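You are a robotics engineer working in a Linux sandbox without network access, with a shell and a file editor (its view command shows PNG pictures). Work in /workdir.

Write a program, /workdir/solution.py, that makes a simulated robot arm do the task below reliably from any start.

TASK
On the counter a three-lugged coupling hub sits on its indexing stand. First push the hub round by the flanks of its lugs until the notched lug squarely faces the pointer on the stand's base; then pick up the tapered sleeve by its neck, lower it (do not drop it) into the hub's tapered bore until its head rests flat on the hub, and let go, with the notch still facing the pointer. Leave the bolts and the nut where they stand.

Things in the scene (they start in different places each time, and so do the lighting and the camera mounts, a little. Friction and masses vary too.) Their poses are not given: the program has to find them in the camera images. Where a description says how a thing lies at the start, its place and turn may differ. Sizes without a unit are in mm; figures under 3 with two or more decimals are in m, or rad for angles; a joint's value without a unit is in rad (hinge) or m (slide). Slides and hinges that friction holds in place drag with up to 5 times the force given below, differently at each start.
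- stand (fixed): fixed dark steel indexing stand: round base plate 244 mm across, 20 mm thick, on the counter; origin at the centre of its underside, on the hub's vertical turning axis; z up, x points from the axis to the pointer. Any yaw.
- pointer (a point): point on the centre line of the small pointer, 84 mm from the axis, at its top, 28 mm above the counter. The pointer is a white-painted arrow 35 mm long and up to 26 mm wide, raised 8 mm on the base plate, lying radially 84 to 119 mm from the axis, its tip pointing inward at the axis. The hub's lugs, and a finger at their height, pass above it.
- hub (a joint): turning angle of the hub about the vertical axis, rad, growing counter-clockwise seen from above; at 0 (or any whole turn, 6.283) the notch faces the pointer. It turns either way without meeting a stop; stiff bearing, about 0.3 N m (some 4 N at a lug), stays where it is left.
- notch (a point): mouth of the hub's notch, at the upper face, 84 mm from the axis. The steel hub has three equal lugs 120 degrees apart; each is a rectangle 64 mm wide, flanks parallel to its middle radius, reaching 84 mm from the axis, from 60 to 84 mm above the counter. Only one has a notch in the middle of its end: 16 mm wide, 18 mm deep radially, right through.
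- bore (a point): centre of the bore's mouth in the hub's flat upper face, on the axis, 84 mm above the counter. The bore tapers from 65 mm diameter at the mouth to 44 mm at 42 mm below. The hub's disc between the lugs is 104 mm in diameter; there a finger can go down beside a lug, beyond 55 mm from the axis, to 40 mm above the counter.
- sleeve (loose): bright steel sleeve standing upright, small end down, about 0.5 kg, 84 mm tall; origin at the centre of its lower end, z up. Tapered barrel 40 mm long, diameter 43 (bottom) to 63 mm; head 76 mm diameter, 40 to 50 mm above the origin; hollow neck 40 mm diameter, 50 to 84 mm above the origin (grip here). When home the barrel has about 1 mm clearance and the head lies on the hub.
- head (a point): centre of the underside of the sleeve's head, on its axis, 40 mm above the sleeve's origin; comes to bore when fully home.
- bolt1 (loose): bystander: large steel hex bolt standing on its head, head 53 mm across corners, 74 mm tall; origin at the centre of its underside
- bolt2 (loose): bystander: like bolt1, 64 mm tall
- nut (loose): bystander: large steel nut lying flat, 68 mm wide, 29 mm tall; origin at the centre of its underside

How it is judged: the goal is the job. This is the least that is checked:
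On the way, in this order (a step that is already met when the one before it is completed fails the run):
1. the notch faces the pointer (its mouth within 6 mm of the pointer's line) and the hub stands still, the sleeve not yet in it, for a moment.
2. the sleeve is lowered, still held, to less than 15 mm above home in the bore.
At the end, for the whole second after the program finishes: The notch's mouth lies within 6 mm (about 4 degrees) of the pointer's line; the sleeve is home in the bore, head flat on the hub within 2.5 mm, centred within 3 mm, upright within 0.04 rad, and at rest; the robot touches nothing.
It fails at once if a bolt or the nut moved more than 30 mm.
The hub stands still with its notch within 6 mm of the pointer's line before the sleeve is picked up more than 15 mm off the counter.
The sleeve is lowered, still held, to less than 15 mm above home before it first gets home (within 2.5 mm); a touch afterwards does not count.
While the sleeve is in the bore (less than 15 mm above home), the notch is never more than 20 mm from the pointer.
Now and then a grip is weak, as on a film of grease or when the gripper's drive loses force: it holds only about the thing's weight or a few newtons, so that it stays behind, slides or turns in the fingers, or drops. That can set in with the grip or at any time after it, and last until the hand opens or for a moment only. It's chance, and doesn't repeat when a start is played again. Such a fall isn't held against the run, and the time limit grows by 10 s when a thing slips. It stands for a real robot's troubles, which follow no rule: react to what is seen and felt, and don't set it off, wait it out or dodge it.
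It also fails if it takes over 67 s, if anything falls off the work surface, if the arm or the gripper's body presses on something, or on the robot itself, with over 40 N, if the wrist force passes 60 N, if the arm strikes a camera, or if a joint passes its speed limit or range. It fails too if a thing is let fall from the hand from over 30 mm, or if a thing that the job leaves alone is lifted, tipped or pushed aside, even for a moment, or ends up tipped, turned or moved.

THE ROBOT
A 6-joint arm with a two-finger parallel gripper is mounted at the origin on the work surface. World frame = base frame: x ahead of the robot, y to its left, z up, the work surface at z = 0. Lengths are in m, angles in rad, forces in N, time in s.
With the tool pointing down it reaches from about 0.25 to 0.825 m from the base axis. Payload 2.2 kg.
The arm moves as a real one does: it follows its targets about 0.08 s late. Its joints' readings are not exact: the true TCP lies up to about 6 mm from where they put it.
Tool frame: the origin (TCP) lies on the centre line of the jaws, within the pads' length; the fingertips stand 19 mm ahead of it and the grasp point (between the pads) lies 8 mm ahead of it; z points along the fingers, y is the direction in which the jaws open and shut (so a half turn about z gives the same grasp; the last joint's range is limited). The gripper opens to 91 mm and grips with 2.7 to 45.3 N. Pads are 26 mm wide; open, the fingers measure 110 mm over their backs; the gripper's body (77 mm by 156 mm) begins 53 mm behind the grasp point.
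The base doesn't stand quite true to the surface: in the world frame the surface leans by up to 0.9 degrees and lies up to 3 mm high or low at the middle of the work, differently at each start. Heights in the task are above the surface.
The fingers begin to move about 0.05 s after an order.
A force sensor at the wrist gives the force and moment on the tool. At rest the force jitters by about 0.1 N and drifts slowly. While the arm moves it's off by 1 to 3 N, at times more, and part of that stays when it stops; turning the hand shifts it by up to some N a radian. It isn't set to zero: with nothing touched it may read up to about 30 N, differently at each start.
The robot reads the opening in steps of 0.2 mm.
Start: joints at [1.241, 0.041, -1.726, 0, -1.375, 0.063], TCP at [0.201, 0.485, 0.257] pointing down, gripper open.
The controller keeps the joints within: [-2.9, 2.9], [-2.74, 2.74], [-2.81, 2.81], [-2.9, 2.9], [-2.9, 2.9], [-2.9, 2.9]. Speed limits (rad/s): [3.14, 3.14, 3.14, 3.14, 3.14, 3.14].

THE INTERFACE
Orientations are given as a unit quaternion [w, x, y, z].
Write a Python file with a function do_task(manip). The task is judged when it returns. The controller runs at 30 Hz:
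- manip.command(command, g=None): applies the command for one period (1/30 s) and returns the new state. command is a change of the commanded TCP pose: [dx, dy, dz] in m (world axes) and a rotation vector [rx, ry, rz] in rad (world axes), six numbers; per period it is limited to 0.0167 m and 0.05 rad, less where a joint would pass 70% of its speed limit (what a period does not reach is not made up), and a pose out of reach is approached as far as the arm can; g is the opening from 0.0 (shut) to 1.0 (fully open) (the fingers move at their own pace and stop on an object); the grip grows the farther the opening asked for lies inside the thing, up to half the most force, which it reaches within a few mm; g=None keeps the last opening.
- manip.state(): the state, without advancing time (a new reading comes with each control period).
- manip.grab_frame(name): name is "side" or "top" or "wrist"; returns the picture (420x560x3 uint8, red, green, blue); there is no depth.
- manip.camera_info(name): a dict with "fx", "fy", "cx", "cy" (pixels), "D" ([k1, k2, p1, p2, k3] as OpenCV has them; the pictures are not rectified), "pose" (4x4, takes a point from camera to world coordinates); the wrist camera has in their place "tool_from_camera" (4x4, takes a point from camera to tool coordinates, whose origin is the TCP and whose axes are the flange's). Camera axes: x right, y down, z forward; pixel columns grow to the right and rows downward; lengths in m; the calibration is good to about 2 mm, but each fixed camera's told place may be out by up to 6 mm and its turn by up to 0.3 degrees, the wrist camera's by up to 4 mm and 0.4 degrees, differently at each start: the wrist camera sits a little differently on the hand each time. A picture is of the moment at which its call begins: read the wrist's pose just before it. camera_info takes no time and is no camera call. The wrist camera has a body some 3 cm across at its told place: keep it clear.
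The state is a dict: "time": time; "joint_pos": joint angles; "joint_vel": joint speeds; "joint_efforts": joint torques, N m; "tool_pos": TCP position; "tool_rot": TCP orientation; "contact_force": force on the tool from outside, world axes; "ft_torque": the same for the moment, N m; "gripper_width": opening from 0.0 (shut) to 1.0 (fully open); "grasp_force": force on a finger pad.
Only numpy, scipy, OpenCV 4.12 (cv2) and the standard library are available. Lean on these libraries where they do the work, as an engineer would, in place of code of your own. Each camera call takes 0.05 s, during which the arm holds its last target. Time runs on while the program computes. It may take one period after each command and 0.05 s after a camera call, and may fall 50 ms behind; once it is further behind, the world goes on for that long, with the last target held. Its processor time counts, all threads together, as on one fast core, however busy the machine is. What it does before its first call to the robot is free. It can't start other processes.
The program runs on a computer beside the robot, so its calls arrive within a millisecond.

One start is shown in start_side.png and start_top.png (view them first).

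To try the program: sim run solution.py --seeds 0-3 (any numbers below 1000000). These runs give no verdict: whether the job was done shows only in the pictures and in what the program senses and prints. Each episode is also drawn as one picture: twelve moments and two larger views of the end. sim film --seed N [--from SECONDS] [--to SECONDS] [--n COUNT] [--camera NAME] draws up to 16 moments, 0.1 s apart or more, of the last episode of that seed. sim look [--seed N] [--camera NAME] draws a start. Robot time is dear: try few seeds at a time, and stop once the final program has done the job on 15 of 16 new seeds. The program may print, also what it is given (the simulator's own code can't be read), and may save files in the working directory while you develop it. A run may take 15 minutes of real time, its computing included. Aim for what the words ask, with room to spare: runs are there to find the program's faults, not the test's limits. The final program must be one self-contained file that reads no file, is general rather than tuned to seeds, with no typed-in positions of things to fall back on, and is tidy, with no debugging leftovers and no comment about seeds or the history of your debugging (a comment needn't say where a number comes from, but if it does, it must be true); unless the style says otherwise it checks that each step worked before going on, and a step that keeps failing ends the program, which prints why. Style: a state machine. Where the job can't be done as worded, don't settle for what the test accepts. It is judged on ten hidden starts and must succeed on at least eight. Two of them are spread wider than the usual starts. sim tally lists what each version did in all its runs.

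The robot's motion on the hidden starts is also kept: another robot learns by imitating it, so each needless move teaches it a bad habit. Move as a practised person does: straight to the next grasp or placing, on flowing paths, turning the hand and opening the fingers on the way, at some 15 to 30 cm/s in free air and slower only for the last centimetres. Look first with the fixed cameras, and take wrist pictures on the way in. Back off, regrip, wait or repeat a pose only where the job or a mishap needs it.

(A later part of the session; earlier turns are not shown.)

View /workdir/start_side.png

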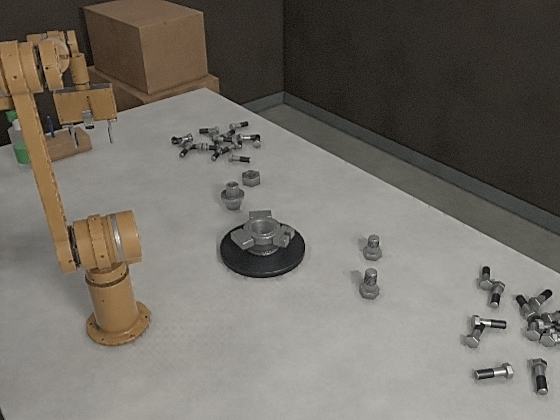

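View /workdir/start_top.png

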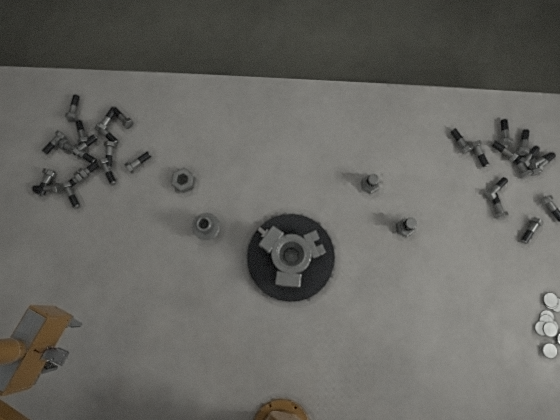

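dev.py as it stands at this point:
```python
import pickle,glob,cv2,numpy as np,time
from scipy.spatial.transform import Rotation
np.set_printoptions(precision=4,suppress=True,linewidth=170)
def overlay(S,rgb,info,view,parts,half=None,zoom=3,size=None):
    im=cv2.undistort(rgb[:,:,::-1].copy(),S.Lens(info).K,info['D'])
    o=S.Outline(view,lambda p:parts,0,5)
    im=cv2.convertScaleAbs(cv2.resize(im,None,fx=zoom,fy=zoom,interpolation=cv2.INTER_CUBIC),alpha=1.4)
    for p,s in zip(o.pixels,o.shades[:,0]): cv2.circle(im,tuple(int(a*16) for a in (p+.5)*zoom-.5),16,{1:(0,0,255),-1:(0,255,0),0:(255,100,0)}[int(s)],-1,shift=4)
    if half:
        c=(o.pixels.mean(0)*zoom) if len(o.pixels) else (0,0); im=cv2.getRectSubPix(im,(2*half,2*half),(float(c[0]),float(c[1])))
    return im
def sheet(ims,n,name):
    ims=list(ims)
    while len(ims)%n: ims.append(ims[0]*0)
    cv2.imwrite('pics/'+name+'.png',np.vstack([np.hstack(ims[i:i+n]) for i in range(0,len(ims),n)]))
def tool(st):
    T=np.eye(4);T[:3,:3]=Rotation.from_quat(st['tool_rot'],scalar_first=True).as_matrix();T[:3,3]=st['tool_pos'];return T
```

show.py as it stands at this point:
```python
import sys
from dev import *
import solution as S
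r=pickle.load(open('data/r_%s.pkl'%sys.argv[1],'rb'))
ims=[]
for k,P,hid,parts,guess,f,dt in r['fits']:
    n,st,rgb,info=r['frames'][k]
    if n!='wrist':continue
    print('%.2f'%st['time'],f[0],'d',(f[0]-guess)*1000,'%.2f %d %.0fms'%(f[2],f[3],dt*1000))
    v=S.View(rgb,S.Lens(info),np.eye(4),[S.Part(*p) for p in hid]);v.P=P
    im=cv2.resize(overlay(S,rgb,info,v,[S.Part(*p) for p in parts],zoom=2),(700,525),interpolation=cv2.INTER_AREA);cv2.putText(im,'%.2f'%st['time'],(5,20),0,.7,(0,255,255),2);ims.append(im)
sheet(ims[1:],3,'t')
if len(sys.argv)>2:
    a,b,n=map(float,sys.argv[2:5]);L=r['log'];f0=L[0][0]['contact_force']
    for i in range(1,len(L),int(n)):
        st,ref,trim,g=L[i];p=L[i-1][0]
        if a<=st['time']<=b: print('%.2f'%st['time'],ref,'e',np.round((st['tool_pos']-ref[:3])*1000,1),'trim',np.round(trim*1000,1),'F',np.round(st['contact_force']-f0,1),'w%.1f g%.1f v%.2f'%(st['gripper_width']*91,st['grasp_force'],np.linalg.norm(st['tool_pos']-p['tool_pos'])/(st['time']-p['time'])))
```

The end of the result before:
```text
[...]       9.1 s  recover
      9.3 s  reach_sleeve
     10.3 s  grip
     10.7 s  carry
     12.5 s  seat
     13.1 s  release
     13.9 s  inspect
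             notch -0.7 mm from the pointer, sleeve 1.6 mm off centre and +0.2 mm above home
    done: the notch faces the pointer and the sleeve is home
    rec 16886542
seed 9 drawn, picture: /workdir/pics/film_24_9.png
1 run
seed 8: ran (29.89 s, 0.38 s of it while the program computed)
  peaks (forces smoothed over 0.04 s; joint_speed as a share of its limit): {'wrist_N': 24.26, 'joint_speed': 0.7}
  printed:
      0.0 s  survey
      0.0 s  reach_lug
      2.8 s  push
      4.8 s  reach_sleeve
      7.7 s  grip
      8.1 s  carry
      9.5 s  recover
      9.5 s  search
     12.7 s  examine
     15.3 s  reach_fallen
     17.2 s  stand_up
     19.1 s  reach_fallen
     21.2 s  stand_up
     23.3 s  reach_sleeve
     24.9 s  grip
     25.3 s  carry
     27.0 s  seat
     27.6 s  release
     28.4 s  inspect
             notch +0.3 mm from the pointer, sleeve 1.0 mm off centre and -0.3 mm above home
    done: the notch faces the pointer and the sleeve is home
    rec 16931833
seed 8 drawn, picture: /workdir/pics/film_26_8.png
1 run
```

```bash
cd /workdir; cat > t10.py <<'E'
import sys
from dev import *
for n in sys.argv[1:]:
  r=pickle.load(open('data/r_%s.pkl'%n,'rb'));L=r['log']
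  t=np.array([l[0]['time'] for l in L]);F=np.array([l[0]['contact_force'] for l in L]);F-=F[0];Q=np.array([l[0]['joint_pos'] for l in L]);V=np.array([l[0]['joint_vel'] for l in L])
  st=[(float(o.split()[0]),o.split()[2]) for o in r['out'] if ' s  ' in o]+[(99,'')]
  print(n,' '.join('%s:%.0f'%(a[1],np.linalg.norm(F[m],axis=1).max()) for a,b in zip(st,st[1:]) for m in [(t>a[0]+.05)&(t<=b[0]+.05)] if m.any()),'| qmax',np.abs(Q).max(0).round(2),'vmax',np.abs(V).max(0).round(1))
E
python3 t10.py 16873450 16886542 16931833; python3 show.py 16873450 3.8 7.6 3; python3 show.py 16873450 10.6 11.6 1 | tail -30; sim film --seed 8 --from 15.5 --to 25 --n 16 --camera side
```

```text
16873450 reach_lug:4 push:32 reach_sleeve:13 grip:2 carry:7 seat:34 release:52 | qmax [1.24 0.69 1.88 0.01 1.37 2.2 ] vmax [0.6 0.6 0.6 0.1 0.5 1.4]
16886542 reach_lug:5 push:38 reach_sleeve:15 grip:3 carry:9 recover:2 reach_sleeve:3 grip:4 carry:10 seat:12 release:3 | qmax [1.24 0.41 2.18 0.02 1.37 1.74] vmax [0.6 0.6 0.6 0.1 0.5 1.5]
16931833 reach_lug:8 push:29 reach_sleeve:20 grip:3 carry:8 search:4 examine:6 reach_fallen:20 stand_up:21 reach_fallen:10 stand_up:11 reach_sleeve:8 grip:8 carry:11 seat:9 release:8 | qmax [1.24 0.63 2.63 0.68 1.6  1.59] vmax [0.9 1.3 0.9 1.9 1.3 2.2]
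0.15 [-0.0012 -0.0033  0.0012] d [-1.2238 -3.3094  1.2289] 0.88 133 28ms
2.90 [ 0.6475 -0.1178 -0.0007  0.9973  4.0905  0.0044 -0.0023] d [ 8.0677 -1.6591  0.5718  4.747   1.1187 -0.2601 -5.2243] 0.77 195 112ms
3.18 [ 0.6467 -0.119  -0.0018  1.0025  4.0915  0.0048 -0.0032] d [-0.7958 -1.2127 -1.0835  5.175   0.9694  0.406  -0.8959] 0.73 219 36ms
6.20 [ 0.644  -0.1198 -0.001   3.622   4.0915  0.0072  0.002 ] d [-2.6574 -0.8007  0.7262 23.0441  0.006   2.4098  5.1686] 0.61 125 52ms
6.48 [ 0.6443 -0.1194 -0.0003  3.8875  4.0915  0.0055  0.0017] d [ 0.3041  0.4794  0.7602 -7.698   0.0194 -1.695  -0.2809] 0.76 156 60ms
6.77 [ 0.6442 -0.1195 -0.0004  4.0273  4.0915  0.0037  0.0017] d [-0.1209 -0.1455 -0.1744 -2.7817 -0.0421 -1.7926  0.0269] 0.76 155 57ms
7.15 [ 0.6443 -0.1195 -0.0007  4.0903  4.0914  0.0047  0.0013] d [ 0.0382 -0.0131 -0.2021  0.6463 -0.0482  1.0215 -0.497 ] 0.72 147 46ms
8.27 [ 0.4986 -0.2517  0.0011] d [ 5.7486 -5.3197  1.0693] 0.72 80 28ms
8.52 [ 0.4981 -0.2518  0.0017] d [-0.5562 -0.0203  0.6668] 0.66 95 23ms
10.40 [ 0.5597 -0.1978  0.1186] d [ 0.0563  0.4461 10.9411] 0.67 80 26ms
10.65 [ 0.6448 -0.1199 -0.0005  4.0932  4.0918  0.0036  0.0029] d [ 0.5081 -0.3856  0.1952  2.9351  0.381  -1.1292  1.672 ] 0.74 175 36ms
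11.23 [ 0.6454 -0.1189  0.0471] d [ -2.4221   1.4408 -17.5402] 0.54 72 24ms
12.22 [ 0.645  -0.1195  0.0445] d [0.2143 0.4294 0.9886] 0.72 100 24ms
12.22 [ 0.6453 -0.1201 -0.0003  4.0992  4.0945  0.0042  0.0025] d [ 0.5773 -0.1745  0.1102  6.0347  2.7027  0.6263 -0.4554] 0.74 212 31ms
3.87 [ 0.724  -0.091   0.0772 -2.2658  0.    ] e [-0.2 -1.3 -1.5] trim [-0.6 -0.6 -3.3  1.   2.3 -0.3] F [ 1.9 -1.8 -0.4] w0.5 g0.0 v0.07
3.97 [ 0.7225 -0.087   0.0772 -2.2124  0.    ] e [ 0.2 -5.2 -3.8] trim [-0.3 -0.4 -2.3  1.2  0.9 -0.9] F [ 3.  -1.1 -0.2] w0.5 g0.0 v0.02
4.07 [ 0.7187 -0.0798  0.0772 -2.1191  0.    ] e [ 1.7 -9.  -5.4] trim [ 0.2  0.5 -0.9  1.4 -0.6 -1.8] F [ 2.8 -0.8 -0.8] w0.5 g0.0 v0.06
4.17 [ 0.7129 -0.071   0.0772 -1.9958  0.    ] e [  4.4 -10.8  -4.7] trim [ 0.7  1.5  0.5  1.6 -2.  -2.9] F [ 9.2 -9.2 -7.5] w0.5 g4.8 v0.06
4.27 [ 0.7053 -0.0628  0.0772 -1.8708  0.    ] e [  6.9 -10.4  -4.5] trim [ 0.7  1.5  0.5  1.6 -2.  -2.9] F [11.9 -2.5 -9. ] w0.5 g4.9 v0.11
4.37 [ 0.6971 -0.0558  0.0772 -1.7458  0.    ] e [ 8.  -8.4 -4.4] trim [ 0.7  1.5  0.5  1.6 -2.  -2.9] F [ 13.1  -2.7 -11.5] w0.5 g5.4 v0.11
4.47 [ 0.6885 -0.05    0.0772 -1.6208  0.    ] e [ 8.8 -6.6 -4.2] trim [ 0.7  1.5  0.5  1.6 -2.  -2.9] F [ 14.2  -2.9 -10.8] w0.5 g6.0 v0.11
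4.57 [ 0.6794 -0.0454  0.0772 -1.4958  0.    ] e [ 9.4 -5.1 -4. ] trim [ 0.7  1.5  0.5  1.6 -2.  -2.9] F [ 15.1  -1.  -11. ] w0.5 g6.2 v0.10
4.67 [ 0.67   -0.0419  0.0772 -1.3708  0.    ] e [ 9.8 -3.5 -3.9] trim [ 0.7  1.5  0.5  1.6 -2.  -2.9] F [ 14.6   0.7 -11.9] w0.5 g6.3 v0.10
4.77 [ 0.6602 -0.0396  0.0772 -1.2458  0.    ] e [10.1 -2.  -3.8] trim [ 0.7  1.5  0.5  1.6 -2.  -2.9] F [ 14.1   4.7 -11.8] w0.5 g6.3 v0.10
4.87 [ 0.6502 -0.0385  0.0772 -1.1208  0.    ] e [10.1 -0.5 -3.7] trim [ 0.7  1.5  0.5  1.6 -2.  -2.9] F [ 15.4   6.1 -10.7] w0.5 g6.1 v0.10
4.97 [ 0.6402 -0.0387  0.0772 -0.9958  0.    ] e [10.   0.9 -3.5] trim [ 0.7  1.5  0.5  1.6 -2.  -2.9] F [ 14.    5.8 -11.2] w0.5 g6.0 v0.10
5.07 [ 0.6302 -0.0401  0.0772 -0.8708  0.    ] e [ 9.8  2.4 -3.4] trim [ 0.7  1.5  0.5  1.6 -2.  -2.9] F [14.   1.3 -9.9] w0.5 g5.1 v0.10
5.17 [ 0.6203 -0.0429  0.0772 -0.7458  0.    ] e [10.4  4.8 -2.4] trim [ 0.7  1.5  0.5  1.6 -2.  -2.9] F [10.8  2.6 -7.9] w0.5 g4.3 v0.09
5.27 [ 0.6106 -0.0474  0.0772 -0.6208  0.    ] e [10.1  6.8 -2.2] trim [ 0.7  1.5  0.5  1.6 -2.  -2.9] F [11.3  4.8 -6.6] w0.5 g4.4 v0.10
5.37 [ 0.6017 -0.053   0.0772 -0.4958  0.    ] e [ 9.3  8.6 -2.1] trim [ 0.7  1.5  0.5  1.6 -2.  -2.9] F [10.8  7.6 -7.2] w0.5 g4.8 v0.10
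5.47 [ 0.5936 -0.0597  0.0772 -0.3708  0.    ] e [ 8.4 10.3 -2. ] trim [ 0.7  1.5  0.5  1.6 -2.  -2.9] F [ 8.4  7.9 -5.2] w0.5 g5.1 v0.10
5.57 [ 0.5864 -0.0674  0.0772 -0.2458  0.    ] e [ 7.2 11.9 -1.9] trim [ 0.7  1.5  0.5  1.6 -2.  -2.9] F [ 6.1 11.5 -3.3] w0.5 g5.5 v0.10
5.67 [ 0.5804 -0.076   0.0772 -0.1208  0.    ] e [ 5.7 13.4 -1.9] trim [ 0.7  1.5  0.5  1.6 -2.  -2.9] F [ 3.9 13.6 -1.1] w0.5 g6.0 v0.10
5.77 [ 0.5755 -0.0853  0.0772  0.0042  0.    ] e [ 4.  14.6 -1.9] trim [ 0.7  1.5  0.5  1.6 -2.  -2.9] F [-0.2 15.   1. ] w0.5 g6.6 v0.10
5.87 [ 0.572  -0.095   0.0772  0.1292  0.    ] e [ 2.  15.5 -1.9] trim [ 0.7  1.5  0.5  1.6 -2.  -2.9] F [-5.8 17.1  6. ] w0.5 g7.8 v0.10
5.97 [ 0.5697 -0.1051  0.0772  0.2542  0.    ] e [-0.  16.2 -1.9] trim [ 0.7  1.5  0.5  1.6 -2.  -2.9] F [-18.1  20.   15.8] w0.5 g9.9 v0.10
6.07 [ 0.5688 -0.1153  0.0772  0.3792  0.    ] e [-2.3 16.1 -1.9] trim [ 0.7  1.5  0.5  1.6 -2.  -2.9] F [-21.2  16.5  17.8] w0.5 g10.3 v0.11
6.17 [ 0.569  -0.1253  0.0772  0.5042  0.    ] e [-4.6 15.3 -1.9] trim [ 0.7  1.5  0.5  1.6 -2.  -2.9] F [-14.2  11.2  11. ] w0.5 g8.5 v0.11
6.32 [ 0.5694 -0.1344  0.0774  0.6292  0.    ] e [-5.4 12.3 -2.2] trim [ 0.7  1.5  0.5  1.6 -2.  -2.9] F [-9.3 11.1 10.4] w0.5 g7.4 v0.05
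6.42 [ 0.5705 -0.1428  0.0775  0.7466  0.    ] e [-6.  13.3 -2.4] trim [ 0.7  1.5  0.5  1.6 -2.  -2.9] F [-10.1   9.9   9.2] w0.5 g6.9 v0.08
6.57 [ 0.5721 -0.1486  0.0777  0.8263  0.    ] e [-5.5  8.4 -2.7] trim [ 0.7  1.5  0.5  1.6 -2.  -2.9] F [-10.5   7.5   9.2] w0.5 g6.3 v0.06
6.67 [ 0.573  -0.1519  0.078   0.8781  0.    ] e [-5.5  8.6 -3. ] trim [ 0.7  1.5  0.5  1.6 -2.  -2.9] F [-9.   7.4  7.7] w0.5 g6.1 v0.03
6.77 [ 0.5739 -0.1543  0.0782  0.9119  0.    ] e [-5.5  8.  -3.2] trim [ 0.7  1.5  0.5  1.6 -2.  -2.9] F [-9.   7.4  6.9] w0.5 g5.7 v0.03
6.92 [ 0.5745 -0.1559  0.0783  0.9339  0.    ] e [-5.3  7.1 -3.3] trim [ 0.7  1.5  0.5  1.6 -2.  -2.9] F [-8.3  7.5  6.6] w0.5 g5.6 v0.01
7.02 [ 0.5751 -0.157   0.0784  0.9482  0.    ] e [-5.3  6.9 -3.4] trim [ 0.7  1.5  0.5  1.6 -2.  -2.9] F [-8.4  7.3  5.8] w0.5 g5.4 v0.01
7.12 [ 0.5751 -0.1572  0.0784  0.9499  0.    ] e [-5.   6.2 -3.4] trim [ 0.7  1.5  0.5  1.6 -2.  -2.9] F [-8.5  7.   5.9] w0.5 g5.5 v0.01
7.27 [ 0.5738 -0.1559  0.0787  0.9499  0.    ] e [-3.6  4.8 -3.7] trim [ 1.6  0.6  1.4  0.6 -3.  -2.1] F [-8.5  6.9  5.9] w0.5 g5.4 v0.00
7.37 [ 0.5678 -0.1502  0.0803  0.9499  0.    ] e [ 2.4 -0.9 -5. ] trim [ 3.  -0.9  2.6 -0.8 -4.4 -1. ] F [-3.4  4.6 -6.2] w0.5 g2.5 v0.01
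7.47 [ 0.564  -0.1467  0.0869  0.9499  0.    ] e [ 5.  -4.4 -5.7] trim [ 3.4 -1.5  3.6 -2.3 -5.6  0.2] F [-0.2  1.3 -1.1] w0.5 g0.0 v0.08
7.57 [ 0.5637 -0.1464  0.1012  0.9499  0.    ] e [ 3.6 -2.9 -8.9] trim [ 2.3 -0.6  3.2 -2.8 -4.5  1.5] F [-0.7  0.5 -0.3] w0.5 g0.0 v0.13
11.23 [ 0.6454 -0.1189  0.0471] d [ -2.4221   1.4408 -17.5402] 0.54 72 24ms
12.22 [ 0.645  -0.1195  0.0445] d [0.2143 0.4294 0.9886] 0.72 100 24ms
12.22 [ 0.6453 -0.1201 -0.0003  4.0992  4.0945  0.0042  0.0025] d [ 0.5773 -0.1745  0.1102  6.0347  2.7027  0.6263 -0.4554] 0.74 212 31ms
10.62 [ 0.6153 -0.1453  0.1866  0.9499  0.    ] e [-15.7 -14.4   2.1] trim [ 0.7 -1.1 -1.5 -1.7  1.8  1. ] F [ 0.  -0.6 -5.3] w39.7 g22.6 v0.29
10.65 [ 0.6245 -0.137   0.1843  0.9499  0.    ] e [-17.6 -16.5   3.9] trim [ 0.7 -1.1 -1.6 -1.4  1.9  0.8] F [-1.4  0.  -5. ] w39.7 g22.6 v0.29
10.73 [ 0.6321 -0.1303  0.1809  0.9499  0.    ] e [-8.8 -8.8  4.5] trim [ 0.5 -1.2 -1.7 -1.2  2.1  0.6] F [ 1.3  1.7 -3.6] w39.7 g22.6 v0.26
10.77 [ 0.6359 -0.127   0.1783  0.9499  0.    ] e [-8.8 -8.7  5.8] trim [ 0.7 -0.9 -1.8 -0.9  2.4  0.1] F [-1.5 -2.5 -2.6] w39.7 g22.6 v0.16
10.80 [ 0.6388 -0.1245  0.1754  0.9499  0.    ] e [-7.8 -7.3  6.6] trim [ 0.8 -0.7 -2.  -0.6  2.6 -0.3] F [ 0.5  0.6 -2.9] w39.7 g22.6 v0.18
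10.83 [ 0.6408 -0.1227  0.1725  0.9499  0.    ] e [-6.3 -5.5  6.9] trim [ 0.8 -0.7 -2.  -0.4  2.7 -0.6] F [-0.6  0.4 -5. ] w39.7 g22.6 v0.17
10.87 [ 0.6422 -0.1216  0.1698  0.9499  0.    ] e [-5.1 -3.6  6.6] trim [ 0.8 -0.7 -2.  -0.2  2.6 -0.9] F [-1.5  1.5 -4.2] w39.7 g22.6 v0.15
10.90 [ 0.6431 -0.1208  0.1671  0.9499  0.    ] e [-3.8 -2.3  6. ] trim [ 0.8 -0.7 -2.  -0.1  2.1 -1.2] F [-0.2  1.5 -4.8] w40.1 g7.4 v0.13
10.93 [ 0.6437 -0.1203  0.1642  0.9499  0.    ] e [-2.5 -1.5  5.7] trim [ 0.9 -0.7 -2.   0.1  1.6 -1.5] F [ 0.2  1.3 -2.7] w40.6 g0.6 v0.12
10.97 [ 0.644  -0.1201  0.1613  0.9499  0.    ] e [-1.3 -1.1  5.9] trim [ 1.  -0.8 -1.8  0.2  1.1 -1.7] F [ 0.9  1.6 -0.6] w40.7 g0.0 v0.09
11.00 [ 0.6441 -0.12    0.1583  0.9499  0.    ] e [-0.2 -0.9  6.5] trim [ 1.  -0.8 -1.7  0.4  0.6 -1.9] F [-0.   1.8 -1.6] w40.9 g0.0 v0.08
11.03 [ 0.6441 -0.12    0.1553  0.9499  0.    ] e [ 1.2 -0.8  7.6] trim [ 0.9 -0.7 -1.7  0.5  0.3 -2. ] F [-0.7 -0.2 -1.7] w40.9 g0.0 v0.07
11.07 [ 0.6441 -0.12    0.1524  0.9499  0.    ] e [ 2.6 -0.8  9. ] trim [ 0.8 -0.6 -1.7  0.6  0.4 -2. ] F [-0.8  0.2 -0.9] w40.9 g0.0 v0.06
11.10 [ 0.6441 -0.12    0.1494  0.9499  0.    ] e [ 4.  -0.9 10.5] trim [ 0.4 -0.5 -1.9  0.7  0.8 -1.9] F [0.1 0.7 1.3] w40.9 g0.0 v0.06
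11.13 [ 0.6441 -0.12    0.1471  0.9499  0.    ] e [ 4.8 -0.9 10.7] trim [-0.  -0.4 -2.3  0.8  1.3 -1.8] F [1.4 0.1 1.6] w40.9 g0.0 v0.07
11.17 [ 0.6441 -0.12    0.1444  0.9499  0.    ] e [ 4.8 -0.9 10.6] trim [-0.5 -0.3 -2.8  0.9  1.8 -1.7] F [0.5 0.  0.9] w40.6 g0.0 v0.08
11.20 [ 0.6441 -0.12    0.1418  0.9499  0.    ] e [ 4.1 -0.7  9.8] trim [-1.  -0.2 -3.3  0.9  2.3 -1.6] F [-0.2  0.5  0.4] w38.5 g0.0 v0.10
11.23 [ 0.6441 -0.12    0.1391  0.9499  0.    ] e [ 3.1 -0.5  9. ] trim [-1.5 -0.1 -3.7  1.   2.7 -1.4] F [-3.4  4.6 33.3] w35.7 g21.4 v0.11
11.32 [ 0.6441 -0.12    0.1441  0.9499  0.    ] e [2.6 0.2 3.9] trim [-1.5 -0.1 -3.7  1.   2.7 -1.4] F [-14.4   6.9  50. ] w29.6 g24.9 v0.01
11.35 [ 0.6441 -0.12    0.1466  0.9499  0.    ] e [2.5 0.2 1.6] trim [-1.5 -0.1 -3.7  1.   2.7 -1.4] F [-10.3   5.1  35.2] w30.0 g17.4 v0.00
11.38 [ 0.6441 -0.12    0.1479  0.9499  0.    ] e [ 2.9 -0.   0.4] trim [-1.5 -0.1 -3.7  1.   2.7 -1.4] F [ 1.9 -1.5 16.3] w31.9 g8.1 v0.01
11.42 [ 0.6441 -0.12    0.1485  0.9499  0.    ] e [ 3.3 -0.2 -0.1] trim [-1.5 -0.1 -3.7  1.   2.7 -1.4] F [ 4.2 -3.9 14.6] w34.9 g7.3 v0.02
11.45 [ 0.6441 -0.12    0.1488  0.9499  0.    ] e [ 3.4 -0.2 -0.4] trim [-1.5 -0.1 -3.7  1.   2.7 -1.4] F [ 5.6 -4.3 14.4] w38.0 g7.5 v0.00
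11.48 [ 0.6441 -0.12    0.149   0.9499  0.    ] e [ 3.6 -0.5 -0.4] trim [-1.5 -0.1 -3.7  1.   2.7 -1.4] F [ 7.8 -7.9 18.6] w41.4 g9.3 v0.01
11.52 [ 0.6441 -0.12    0.1491  0.9499  0.    ] e [ 3.7 -0.5 -0. ] trim [-1.5 -0.1 -3.7  1.   2.7 -1.4] F [ 8.8 -7.4 22.5] w45.1 g11.1 v0.01
11.55 [ 0.6441 -0.12    0.1491  0.9499  0.    ] e [ 3.9 -0.6  0.5] trim [-1.5 -0.1 -3.7  1.   2.7 -1.4] F [ 8.3 -6.4 22.3] w48.7 g10.7 v0.02
11.58 [ 0.6441 -0.12    0.1491  0.9499  0.    ] e [ 4.1 -0.6  1. ] trim [-1.5 -0.1 -3.7  1.   2.7 -1.4] F [ 8.2 -6.7 23.5] w52.4 g11.0 v0.02
picture: /workdir/pics/part_1_8.png
```

View /workdir/pics/part_1_8.png

```bash
cd /workdir; python3 show.py 16886542 3.1 5.9 3 | tail -28;  python3 show.py 16931833 16.2 19.2 3 | tail -30; python3 show.py 16873450 11.6 12 2 | tail -6
```

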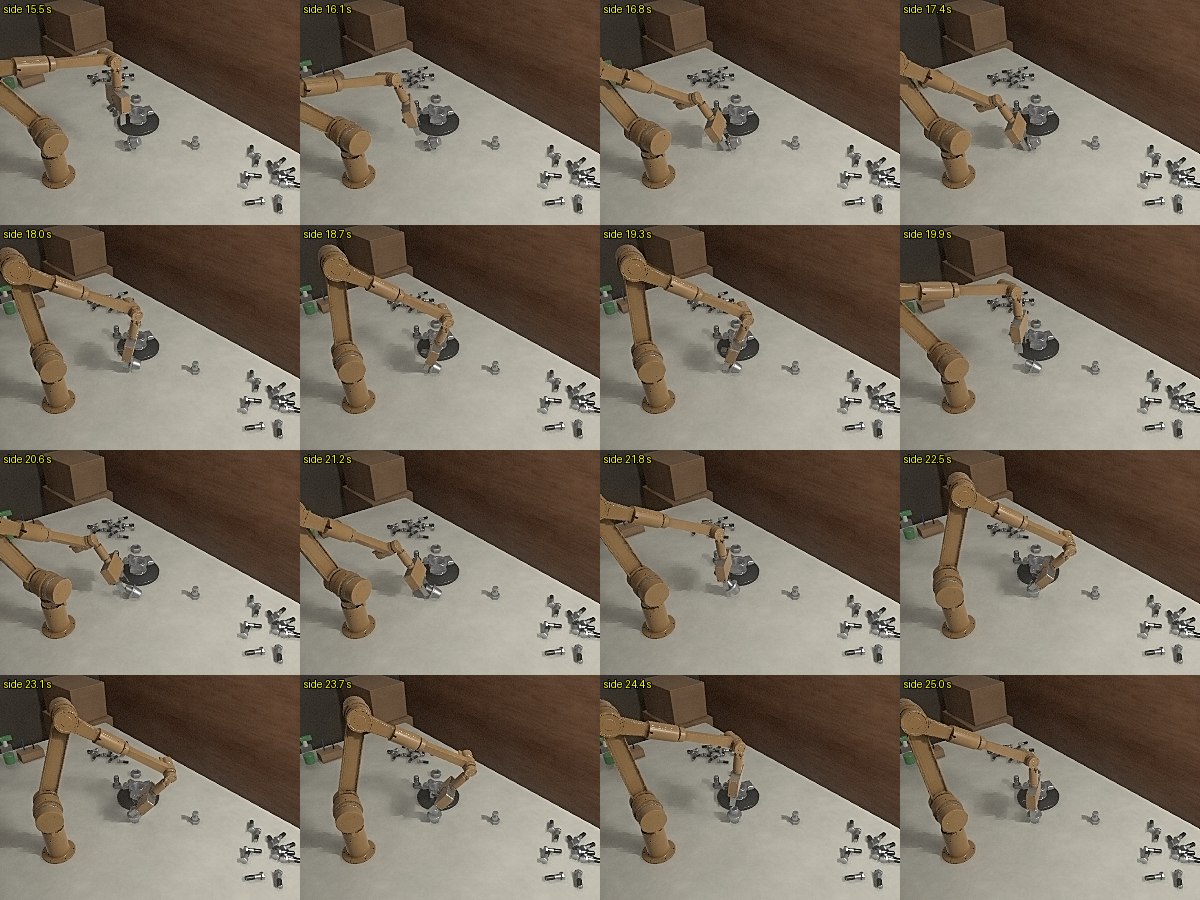

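```text
13.93 [ 0.497  -0.0583  0.0446] d [-0.1245 -1.7603  0.5936] 0.62 96 24ms
13.93 [ 0.498  -0.0572  0.0004  8.0426  8.0341 -0.009  -0.0054] d [ 0.9141 -0.6014  0.3788  4.3991  0.5153 -0.359   1.1571] 0.76 240 36ms
3.17 [ 0.5462  0.0107  0.0781 -1.6536  0.    ] e [-0.9 -0.7  0.5] trim [-2.4 -0.5 -4.2  2.2  5.3 -1.4] F [-3.5  0.7 -1.1] w0.5 g0.0 v0.10
3.27 [ 0.5442  0.0125  0.0781 -1.6136  0.    ] e [-0.4 -2.2 -3.2] trim [-1.8 -0.3 -3.3  2.5  4.  -1.6] F [-3.7  1.2  0. ] w0.5 g0.0 v0.01
3.38 [ 0.539   0.0159  0.0781 -1.5336  0.    ] e [ 2.4 -4.8 -4.5] trim [-1.1  0.1 -2.   2.5  2.6 -2.3] F [-3.8 -0.2  0.3] w0.5 g0.0 v0.04
3.48 [ 0.5302  0.0201  0.0781 -1.4163  0.    ] e [ 5.8 -5.2 -3.7] trim [-0.4  0.8 -0.6  2.6  1.1 -3.3] F [-4.7 -0.7 -1.8] w0.5 g0.0 v0.08
3.58 [ 0.5193  0.0231  0.0781 -1.2913  0.    ] e [11.5 -4.2 -2.2] trim [-0.3  1.1 -0.1  2.6  0.7 -3.7] F [ 10.4  -1.5 -12.8] w0.5 g5.9 v0.10
3.67 [ 0.5074  0.0242  0.0781 -1.1663  0.    ] e [12.2 -1.5 -2. ] trim [-0.3  1.1 -0.1  2.6  0.7 -3.7] F [  8.2   2.5 -11.6] w0.5 g6.3 v0.12
3.77 [ 0.4962  0.0241  0.0781 -1.0413  0.    ] e [11.6  0.8 -1.8] trim [-0.3  1.1 -0.1  2.6  0.7 -3.7] F [  9.8   5.5 -11.9] w0.5 g6.9 v0.12
3.88 [ 0.4856  0.0227  0.0781 -0.9163  0.    ] e [11.3  2.8 -1.6] trim [-0.3  1.1 -0.1  2.6  0.7 -3.7] F [  9.9   8.  -10.8] w0.5 g7.7 v0.11
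3.98 [ 0.4754  0.02    0.0781 -0.7913  0.    ] e [10.9  4.7 -1.5] trim [-0.3  1.1 -0.1  2.6  0.7 -3.7] F [  9.1   8.4 -12.1] w0.5 g7.7 v0.11
4.08 [ 0.4657  0.0161  0.0781 -0.6663  0.    ] e [10.6  6.7 -1.3] trim [-0.3  1.1 -0.1  2.6  0.7 -3.7] F [ 10.9   4.5 -12.5] w0.5 g6.3 v0.10
4.17 [ 0.4566  0.0109  0.0781 -0.5413  0.    ] e [ 9.9  8.4 -1.2] trim [-0.3  1.1 -0.1  2.6  0.7 -3.7] F [ 9.2  9.3 -8.5] w0.5 g7.0 v0.11
4.28 [ 0.4483  0.0046  0.0781 -0.4163  0.    ] e [ 8.8 10.1 -1.1] trim [-0.3  1.1 -0.1  2.6  0.7 -3.7] F [ 6.6 11.  -9.7] w0.5 g7.3 v0.10
4.38 [ 0.4409 -0.0026  0.0781 -0.2913  0.    ] e [ 7.8 11.7 -0.9] trim [-0.3  1.1 -0.1  2.6  0.7 -3.7] F [ 4.2 14.5 -4.5] w0.5 g7.9 v0.10
4.47 [ 0.4345 -0.0109  0.0781 -0.1663  0.    ] e [ 6.7 13.5 -0.8] trim [-0.3  1.1 -0.1  2.6  0.7 -3.7] F [-0.6 18.8  0.5] w0.5 g9.1 v0.10
4.58 [ 0.4293 -0.0201  0.0781 -0.0413  0.    ] e [ 5.1 15.1 -0.7] trim [-0.3  1.1 -0.1  2.6  0.7 -3.7] F [-7.4 21.9  7.5] w0.5 g10.2 v0.11
4.67 [ 0.4253 -0.0298  0.0781  0.0837  0.    ] e [ 2.9 15.8 -0.7] trim [-0.3  1.1 -0.1  2.6  0.7 -3.7] F [-12.4  21.2  13.3] w0.5 g11.6 v0.11
4.78 [ 0.4227 -0.0396  0.0781  0.2087  0.    ] e [ 0.6 16.  -0.6] trim [-0.3  1.1 -0.1  2.6  0.7 -3.7] F [-17.5  20.   19.2] w0.3 g12.7 v0.11
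4.92 [ 0.4209 -0.0491  0.0781  0.3337  0.    ] e [-2.  11.8 -0.8] trim [-0.3  1.1 -0.1  2.6  0.7 -3.7] F [-20.8  17.7  21.9] w0.3 g12.4 v0.09
5.03 [ 0.4193 -0.0572  0.0783  0.4584  0.    ] e [-1.7 13.7 -1.1] trim [-0.3  1.1 -0.1  2.6  0.7 -3.7] F [-19.5  15.7  21.1] w0.3 g12.4 v0.07
5.12 [ 0.419  -0.064   0.0784  0.5524  0.    ] e [-2.4 12.2 -1.1] trim [-0.3  1.1 -0.1  2.6  0.7 -3.7] F [-16.7  13.2  18.4] w0.5 g10.6 v0.08
5.28 [ 0.4191 -0.0687  0.0787  0.6135  0.    ] e [-2.8  9.5 -1.3] trim [-0.3  1.1 -0.1  2.6  0.7 -3.7] F [-4.1 13.2  9.4] w0.5 g7.3 v0.03
5.38 [ 0.4193 -0.072   0.0789  0.6533  0.    ] e [-2.9  9.4 -1.5] trim [-0.3  1.1 -0.1  2.6  0.7 -3.7] F [-0.5 13.4  6.9] w0.5 g6.0 v0.03
5.53 [ 0.4197 -0.0744  0.0791  0.6793  0.    ] e [-3.5  8.1 -2. ] trim [-0.3  1.1 -0.1  2.6  0.7 -3.7] F [ 0.5 12.8  6.9] w0.5 g5.3 v0.02
5.62 [ 0.42   -0.0761  0.0792  0.6961  0.    ] e [-3.7  8.4 -2.2] trim [-0.3  1.1 -0.1  2.6  0.7 -3.7] F [-0.1 13.2  6. ] w0.5 g5.4 v0.02
5.72 [ 0.4202 -0.077   0.0793  0.7026  0.    ] e [-3.6  7.8 -2.3] trim [-0.3  1.1 -0.1  2.6  0.7 -3.7] F [-0.3 12.5  6.2] w0.5 g5.7 v0.01
5.83 [ 0.4202 -0.0771  0.0793  0.7026  0.    ] e [-3.5  7.3 -2.3] trim [-0.3  1.1 -0.1  2.6  0.7 -3.7] F [-0.6 13.5  5.9] w0.5 g5.8 v0.00
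28.44 [ 0.5398  0.0859 -0.      1.8098  1.8131 -0.0034 -0.0035] d [-0.6477 -0.6907  1.0649  4.0349  0.153   0.5113  1.2579] 0.76 210 32ms
16.29 [ 0.3454 -0.0224  0.0844 -0.843  -0.4869] e [-6.9  6.  28.4] trim [-3.1 -0.7 -5.1 -4.8  7.1  5.4] F [-2.1  7.1 -1.2] w66.1 g0.0 v0.13
16.44 [ 0.3528 -0.0295  0.0636 -0.8638 -0.5   ] e [-6.8  7.4 28.4] trim [-2.2 -1.6 -6.5 -6.2  5.6  4. ] F [-0.6  7.9 -1.6] w66.1 g0.0 v0.16
16.54 [ 0.3568 -0.0336  0.0529 -0.8642 -0.5   ] e [-4.3  6.3 23. ] trim [-1.6 -2.7 -8.  -7.6  4.2  2.5] F [-0.1  6.9 -2.8] w66.1 g0.0 v0.17
16.64 [ 0.3602 -0.0374  0.0435 -0.8643 -0.5   ] e [-3.7  5.3 20.1] trim [-1.1 -3.7 -9.4 -9.1  2.7  1.1] F [-0.3  6.4 -2.5] w66.1 g0.0 v0.13
16.74 [ 0.3633 -0.041   0.0348 -0.8644 -0.5   ] e [-2.3  4.  18.4] trim [ -0.9  -4.4 -10.8 -10.5   1.3  -0.3] F [ 0.6  7.1 -1.6] w66.1 g0.0 v0.12
16.84 [ 0.3644 -0.0423  0.0317 -0.8644 -0.5   ] e [-1.1  1.3 12.4] trim [ -1.   -4.7 -12.3 -12.   -0.1  -1.8] F [ 0.5  6.2 -2.3] w66.1 g0.0 v0.08
16.94 [ 0.3644 -0.0423  0.0317 -0.8644 -0.5   ] e [-1.8 -0.7  7.4] trim [ -0.7  -4.7 -13.7 -13.4  -1.6  -3.2] F [ 0.3  7.1 -1.8] w63.6 g0.0 v0.04
17.04 [ 0.3644 -0.0423  0.0317 -0.8644 -0.5   ] e [-2.5 -1.4  5. ] trim [  0.   -4.4 -15.2 -14.8  -3.   -4.7] F [ 0.1  6.8 -1.2] w54.1 g0.0 v0.02
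17.14 [ 0.3644 -0.0423  0.0317 -0.8644 -0.5   ] e [-2.4 -1.8  3.2] trim [  0.9  -3.8 -16.6 -16.3  -4.5  -6.1] F [ 0.2  7.6 -1.7] w43.2 g0.1 v0.02
17.24 [ 0.3644 -0.0423  0.0326 -0.8644 -0.4996] e [-1.6 -2.2  1.2] trim [  1.7  -3.1 -17.6 -17.7  -5.9  -7.5] F [-3.6  8.4 17.9] w40.1 g22.6 v0.01
17.34 [ 0.3644 -0.0423  0.0386 -0.8644 -0.4939] e [-1.4 -1.8 -4.8] trim [  2.2  -2.3 -18.3 -19.2  -7.3  -9. ] F [ 0.1  3.7 13.7] w40.1 g22.6 v0.01
17.44 [ 0.3644 -0.0423  0.051  -0.8644 -0.4176] e [ -5.8  -1.2 -15.5] trim [  3.   -1.8 -17.9 -20.6  -8.8 -10.4] F [-0.1  6.7 -4.5] w40.1 g22.6 v0.08
17.54 [ 0.3645 -0.0423  0.0593 -0.8644 -0.2841] e [ -9.5  -0.2 -16.5] trim [  4.4  -1.4 -16.4 -22.  -10.2 -11.9] F [-1.7  5.9 -7.5] w40.1 g22.6 v0.09
17.64 [ 0.3646 -0.0424  0.0657 -0.8644 -0.1506] e [ -5.9   0.5 -11.5] trim [  5.9  -1.4 -15.  -22.7 -11.7 -13.3] F [-0.7  6.2 -4.3] w40.1 g22.6 v0.11
17.74 [ 0.3648 -0.0427  0.0718 -0.8644 -0.0175] e [-3.7  0.5 -8.7] trim [  7.3  -1.6 -13.6 -23.  -13.1 -14.7] F [ 0.2  8.4 -5.1] w40.1 g22.6 v0.08
17.84 [ 0.3652 -0.0432  0.0779 -0.8644  0.1153] e [-2.5  0.5 -7.4] trim [  8.4  -1.7 -12.4 -24.5 -13.6 -16.2] F [ 0.8  7.6 -5.5] w40.1 g22.6 v0.08
17.94 [ 0.367  -0.0453  0.0803 -0.8644  0.2175] e [-2.   1.7 -3. ] trim [  9.   -1.7 -11.6 -25.  -12.2 -17.6] F [ 0.2  5.5 -3. ] w40.1 g22.6 v0.07
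18.04 [ 0.368  -0.0464  0.0725 -0.8644  0.3348] e [0.2 0.5 5.7] trim [  8.9  -1.6 -11.  -25.  -10.8 -19.1] F [ 1.4  6.2 -2.4] w40.1 g22.6 v0.04
18.14 [ 0.368  -0.0464  0.0657 -0.8644  0.3812] e [0.8 0.2 4.9] trim [  8.7  -1.6 -10.8 -25.   -9.3 -20.5] F [ 0.8  5.5 -4.1] w40.1 g22.6 v0.09
18.24 [ 0.368  -0.0464  0.061  -0.8644  0.3812] e [ 0.2 -0.4  1.8] trim [  8.3  -1.5 -10.4 -25.   -7.9 -21.9] F [ 1.3  5.  -4.7] w40.1 g22.6 v0.06
18.34 [ 0.368  -0.0464  0.0586 -0.8644  0.3812] e [-0.1  0.6  3.1] trim [  8.3  -1.5 -10.4 -25.   -7.9 -21.9] F [ 0.5  6.1 -3.7] w40.1 g22.6 v0.01
18.44 [ 0.368  -0.0464  0.0568 -0.8644  0.3812] e [0.1 1.1 4.8] trim [  8.3  -1.5 -10.4 -25.   -7.9 -21.9] F [ 0.9  5.7 -3.6] w40.1 g22.6 v0.01
18.54 [ 0.368  -0.0464  0.055  -0.8644  0.3812] e [1.6 1.  5.9] trim [  8.3  -1.5 -10.4 -25.   -7.9 -21.9] F [ 1.1  5.6 -3. ] w40.1 g22.6 v0.02
18.64 [ 0.368  -0.0464  0.0532 -0.8644  0.3812] e [2.8 0.9 6.2] trim [  8.3  -1.5 -10.4 -25.   -7.9 -21.9] F [ 1.2  6.1 -3.6] w40.1 g22.6 v0.02
18.74 [ 0.368  -0.0464  0.0514 -0.8644  0.3812] e [3.2 0.9 6.1] trim [  8.3  -1.5 -10.4 -25.   -7.9 -21.9] F [ 0.7  5.8 -3.5] w40.1 g22.6 v0.02
18.84 [ 0.368  -0.0464  0.0496 -0.8644  0.3812] e [3.4 1.  6.5] trim [  8.3  -1.5 -10.4 -25.   -7.9 -21.9] F [-0.   6.7  4.8] w40.1 g22.6 v0.01
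18.94 [ 0.368  -0.0464  0.0549 -0.8644  0.3812] e [3.9 1.  1. ] trim [  8.3  -1.5 -10.4 -25.   -7.9 -21.9] F [-0.9  5.8  4.9] w40.4 g4.5 v0.01
19.04 [ 0.368  -0.0464  0.0566 -0.8644  0.3812] e [5.2 0.8 1.3] trim [  8.3  -1.5 -10.4 -25.   -7.9 -21.9] F [0.8 5.4 1.4] w48.5 g0.0 v0.03
19.14 [ 0.368  -0.0464  0.0587 -0.8644  0.3812] e [4.7 1.  1.5] trim [  7.4  -1.8 -11.1 -25.   -6.9 -22.9] F [0.4 5.6 1.3] w59.1 g0.0 v0.02
11.62 [ 0.6441 -0.12    0.1501  0.9499  0.    ] e [ 4.3 -0.6  0.5] trim [-2.  -0.1 -3.9  1.1  3.2 -1.3] F [ 7.9 -6.9 24.6] w56.0 g11.5 v0.01
11.68 [ 0.6441 -0.12    0.1529  0.9499  0.    ] e [ 4.3 -0.5 -1.5] trim [-2.9  0.1 -4.3  1.4  4.2 -1.1] F [ 5.1 -4.9 18.9] w62.8 g8.1 v0.01
11.75 [ 0.6441 -0.12    0.1595  0.9499  0.    ] e [ 2.5  0.1 -8.1] trim [-3.9  0.2 -4.6  1.6  5.1 -0.8] F [-0.9  1.6 -1.4] w65.2 g0.0 v0.05
11.82 [ 0.6441 -0.12    0.1695  0.9499  0.    ] e [ -1.4   0.6 -16.3] trim [-4.2  0.2 -4.2  1.4  6.  -0.6] F [ 0.4  1.4 -1.7] w65.7 g0.0 v0.07
11.88 [ 0.6441 -0.12    0.1828  0.9499  0.    ] e [ -5.8   1.2 -24. ] trim [-3.6  0.  -3.2  0.9  5.3 -0.4] F [-0.8  0.9 -1.9] w65.9 g0.0 v0.12
11.95 [ 0.6441 -0.12    0.1975  0.9499  0.    ] e [ -7.1   1.3 -26.8] trim [-2.7 -0.3 -2.3  0.1  4.3 -0.2] F [ 0.5 -0.1 -0.4] w66.1 g0.0 v0.20
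```

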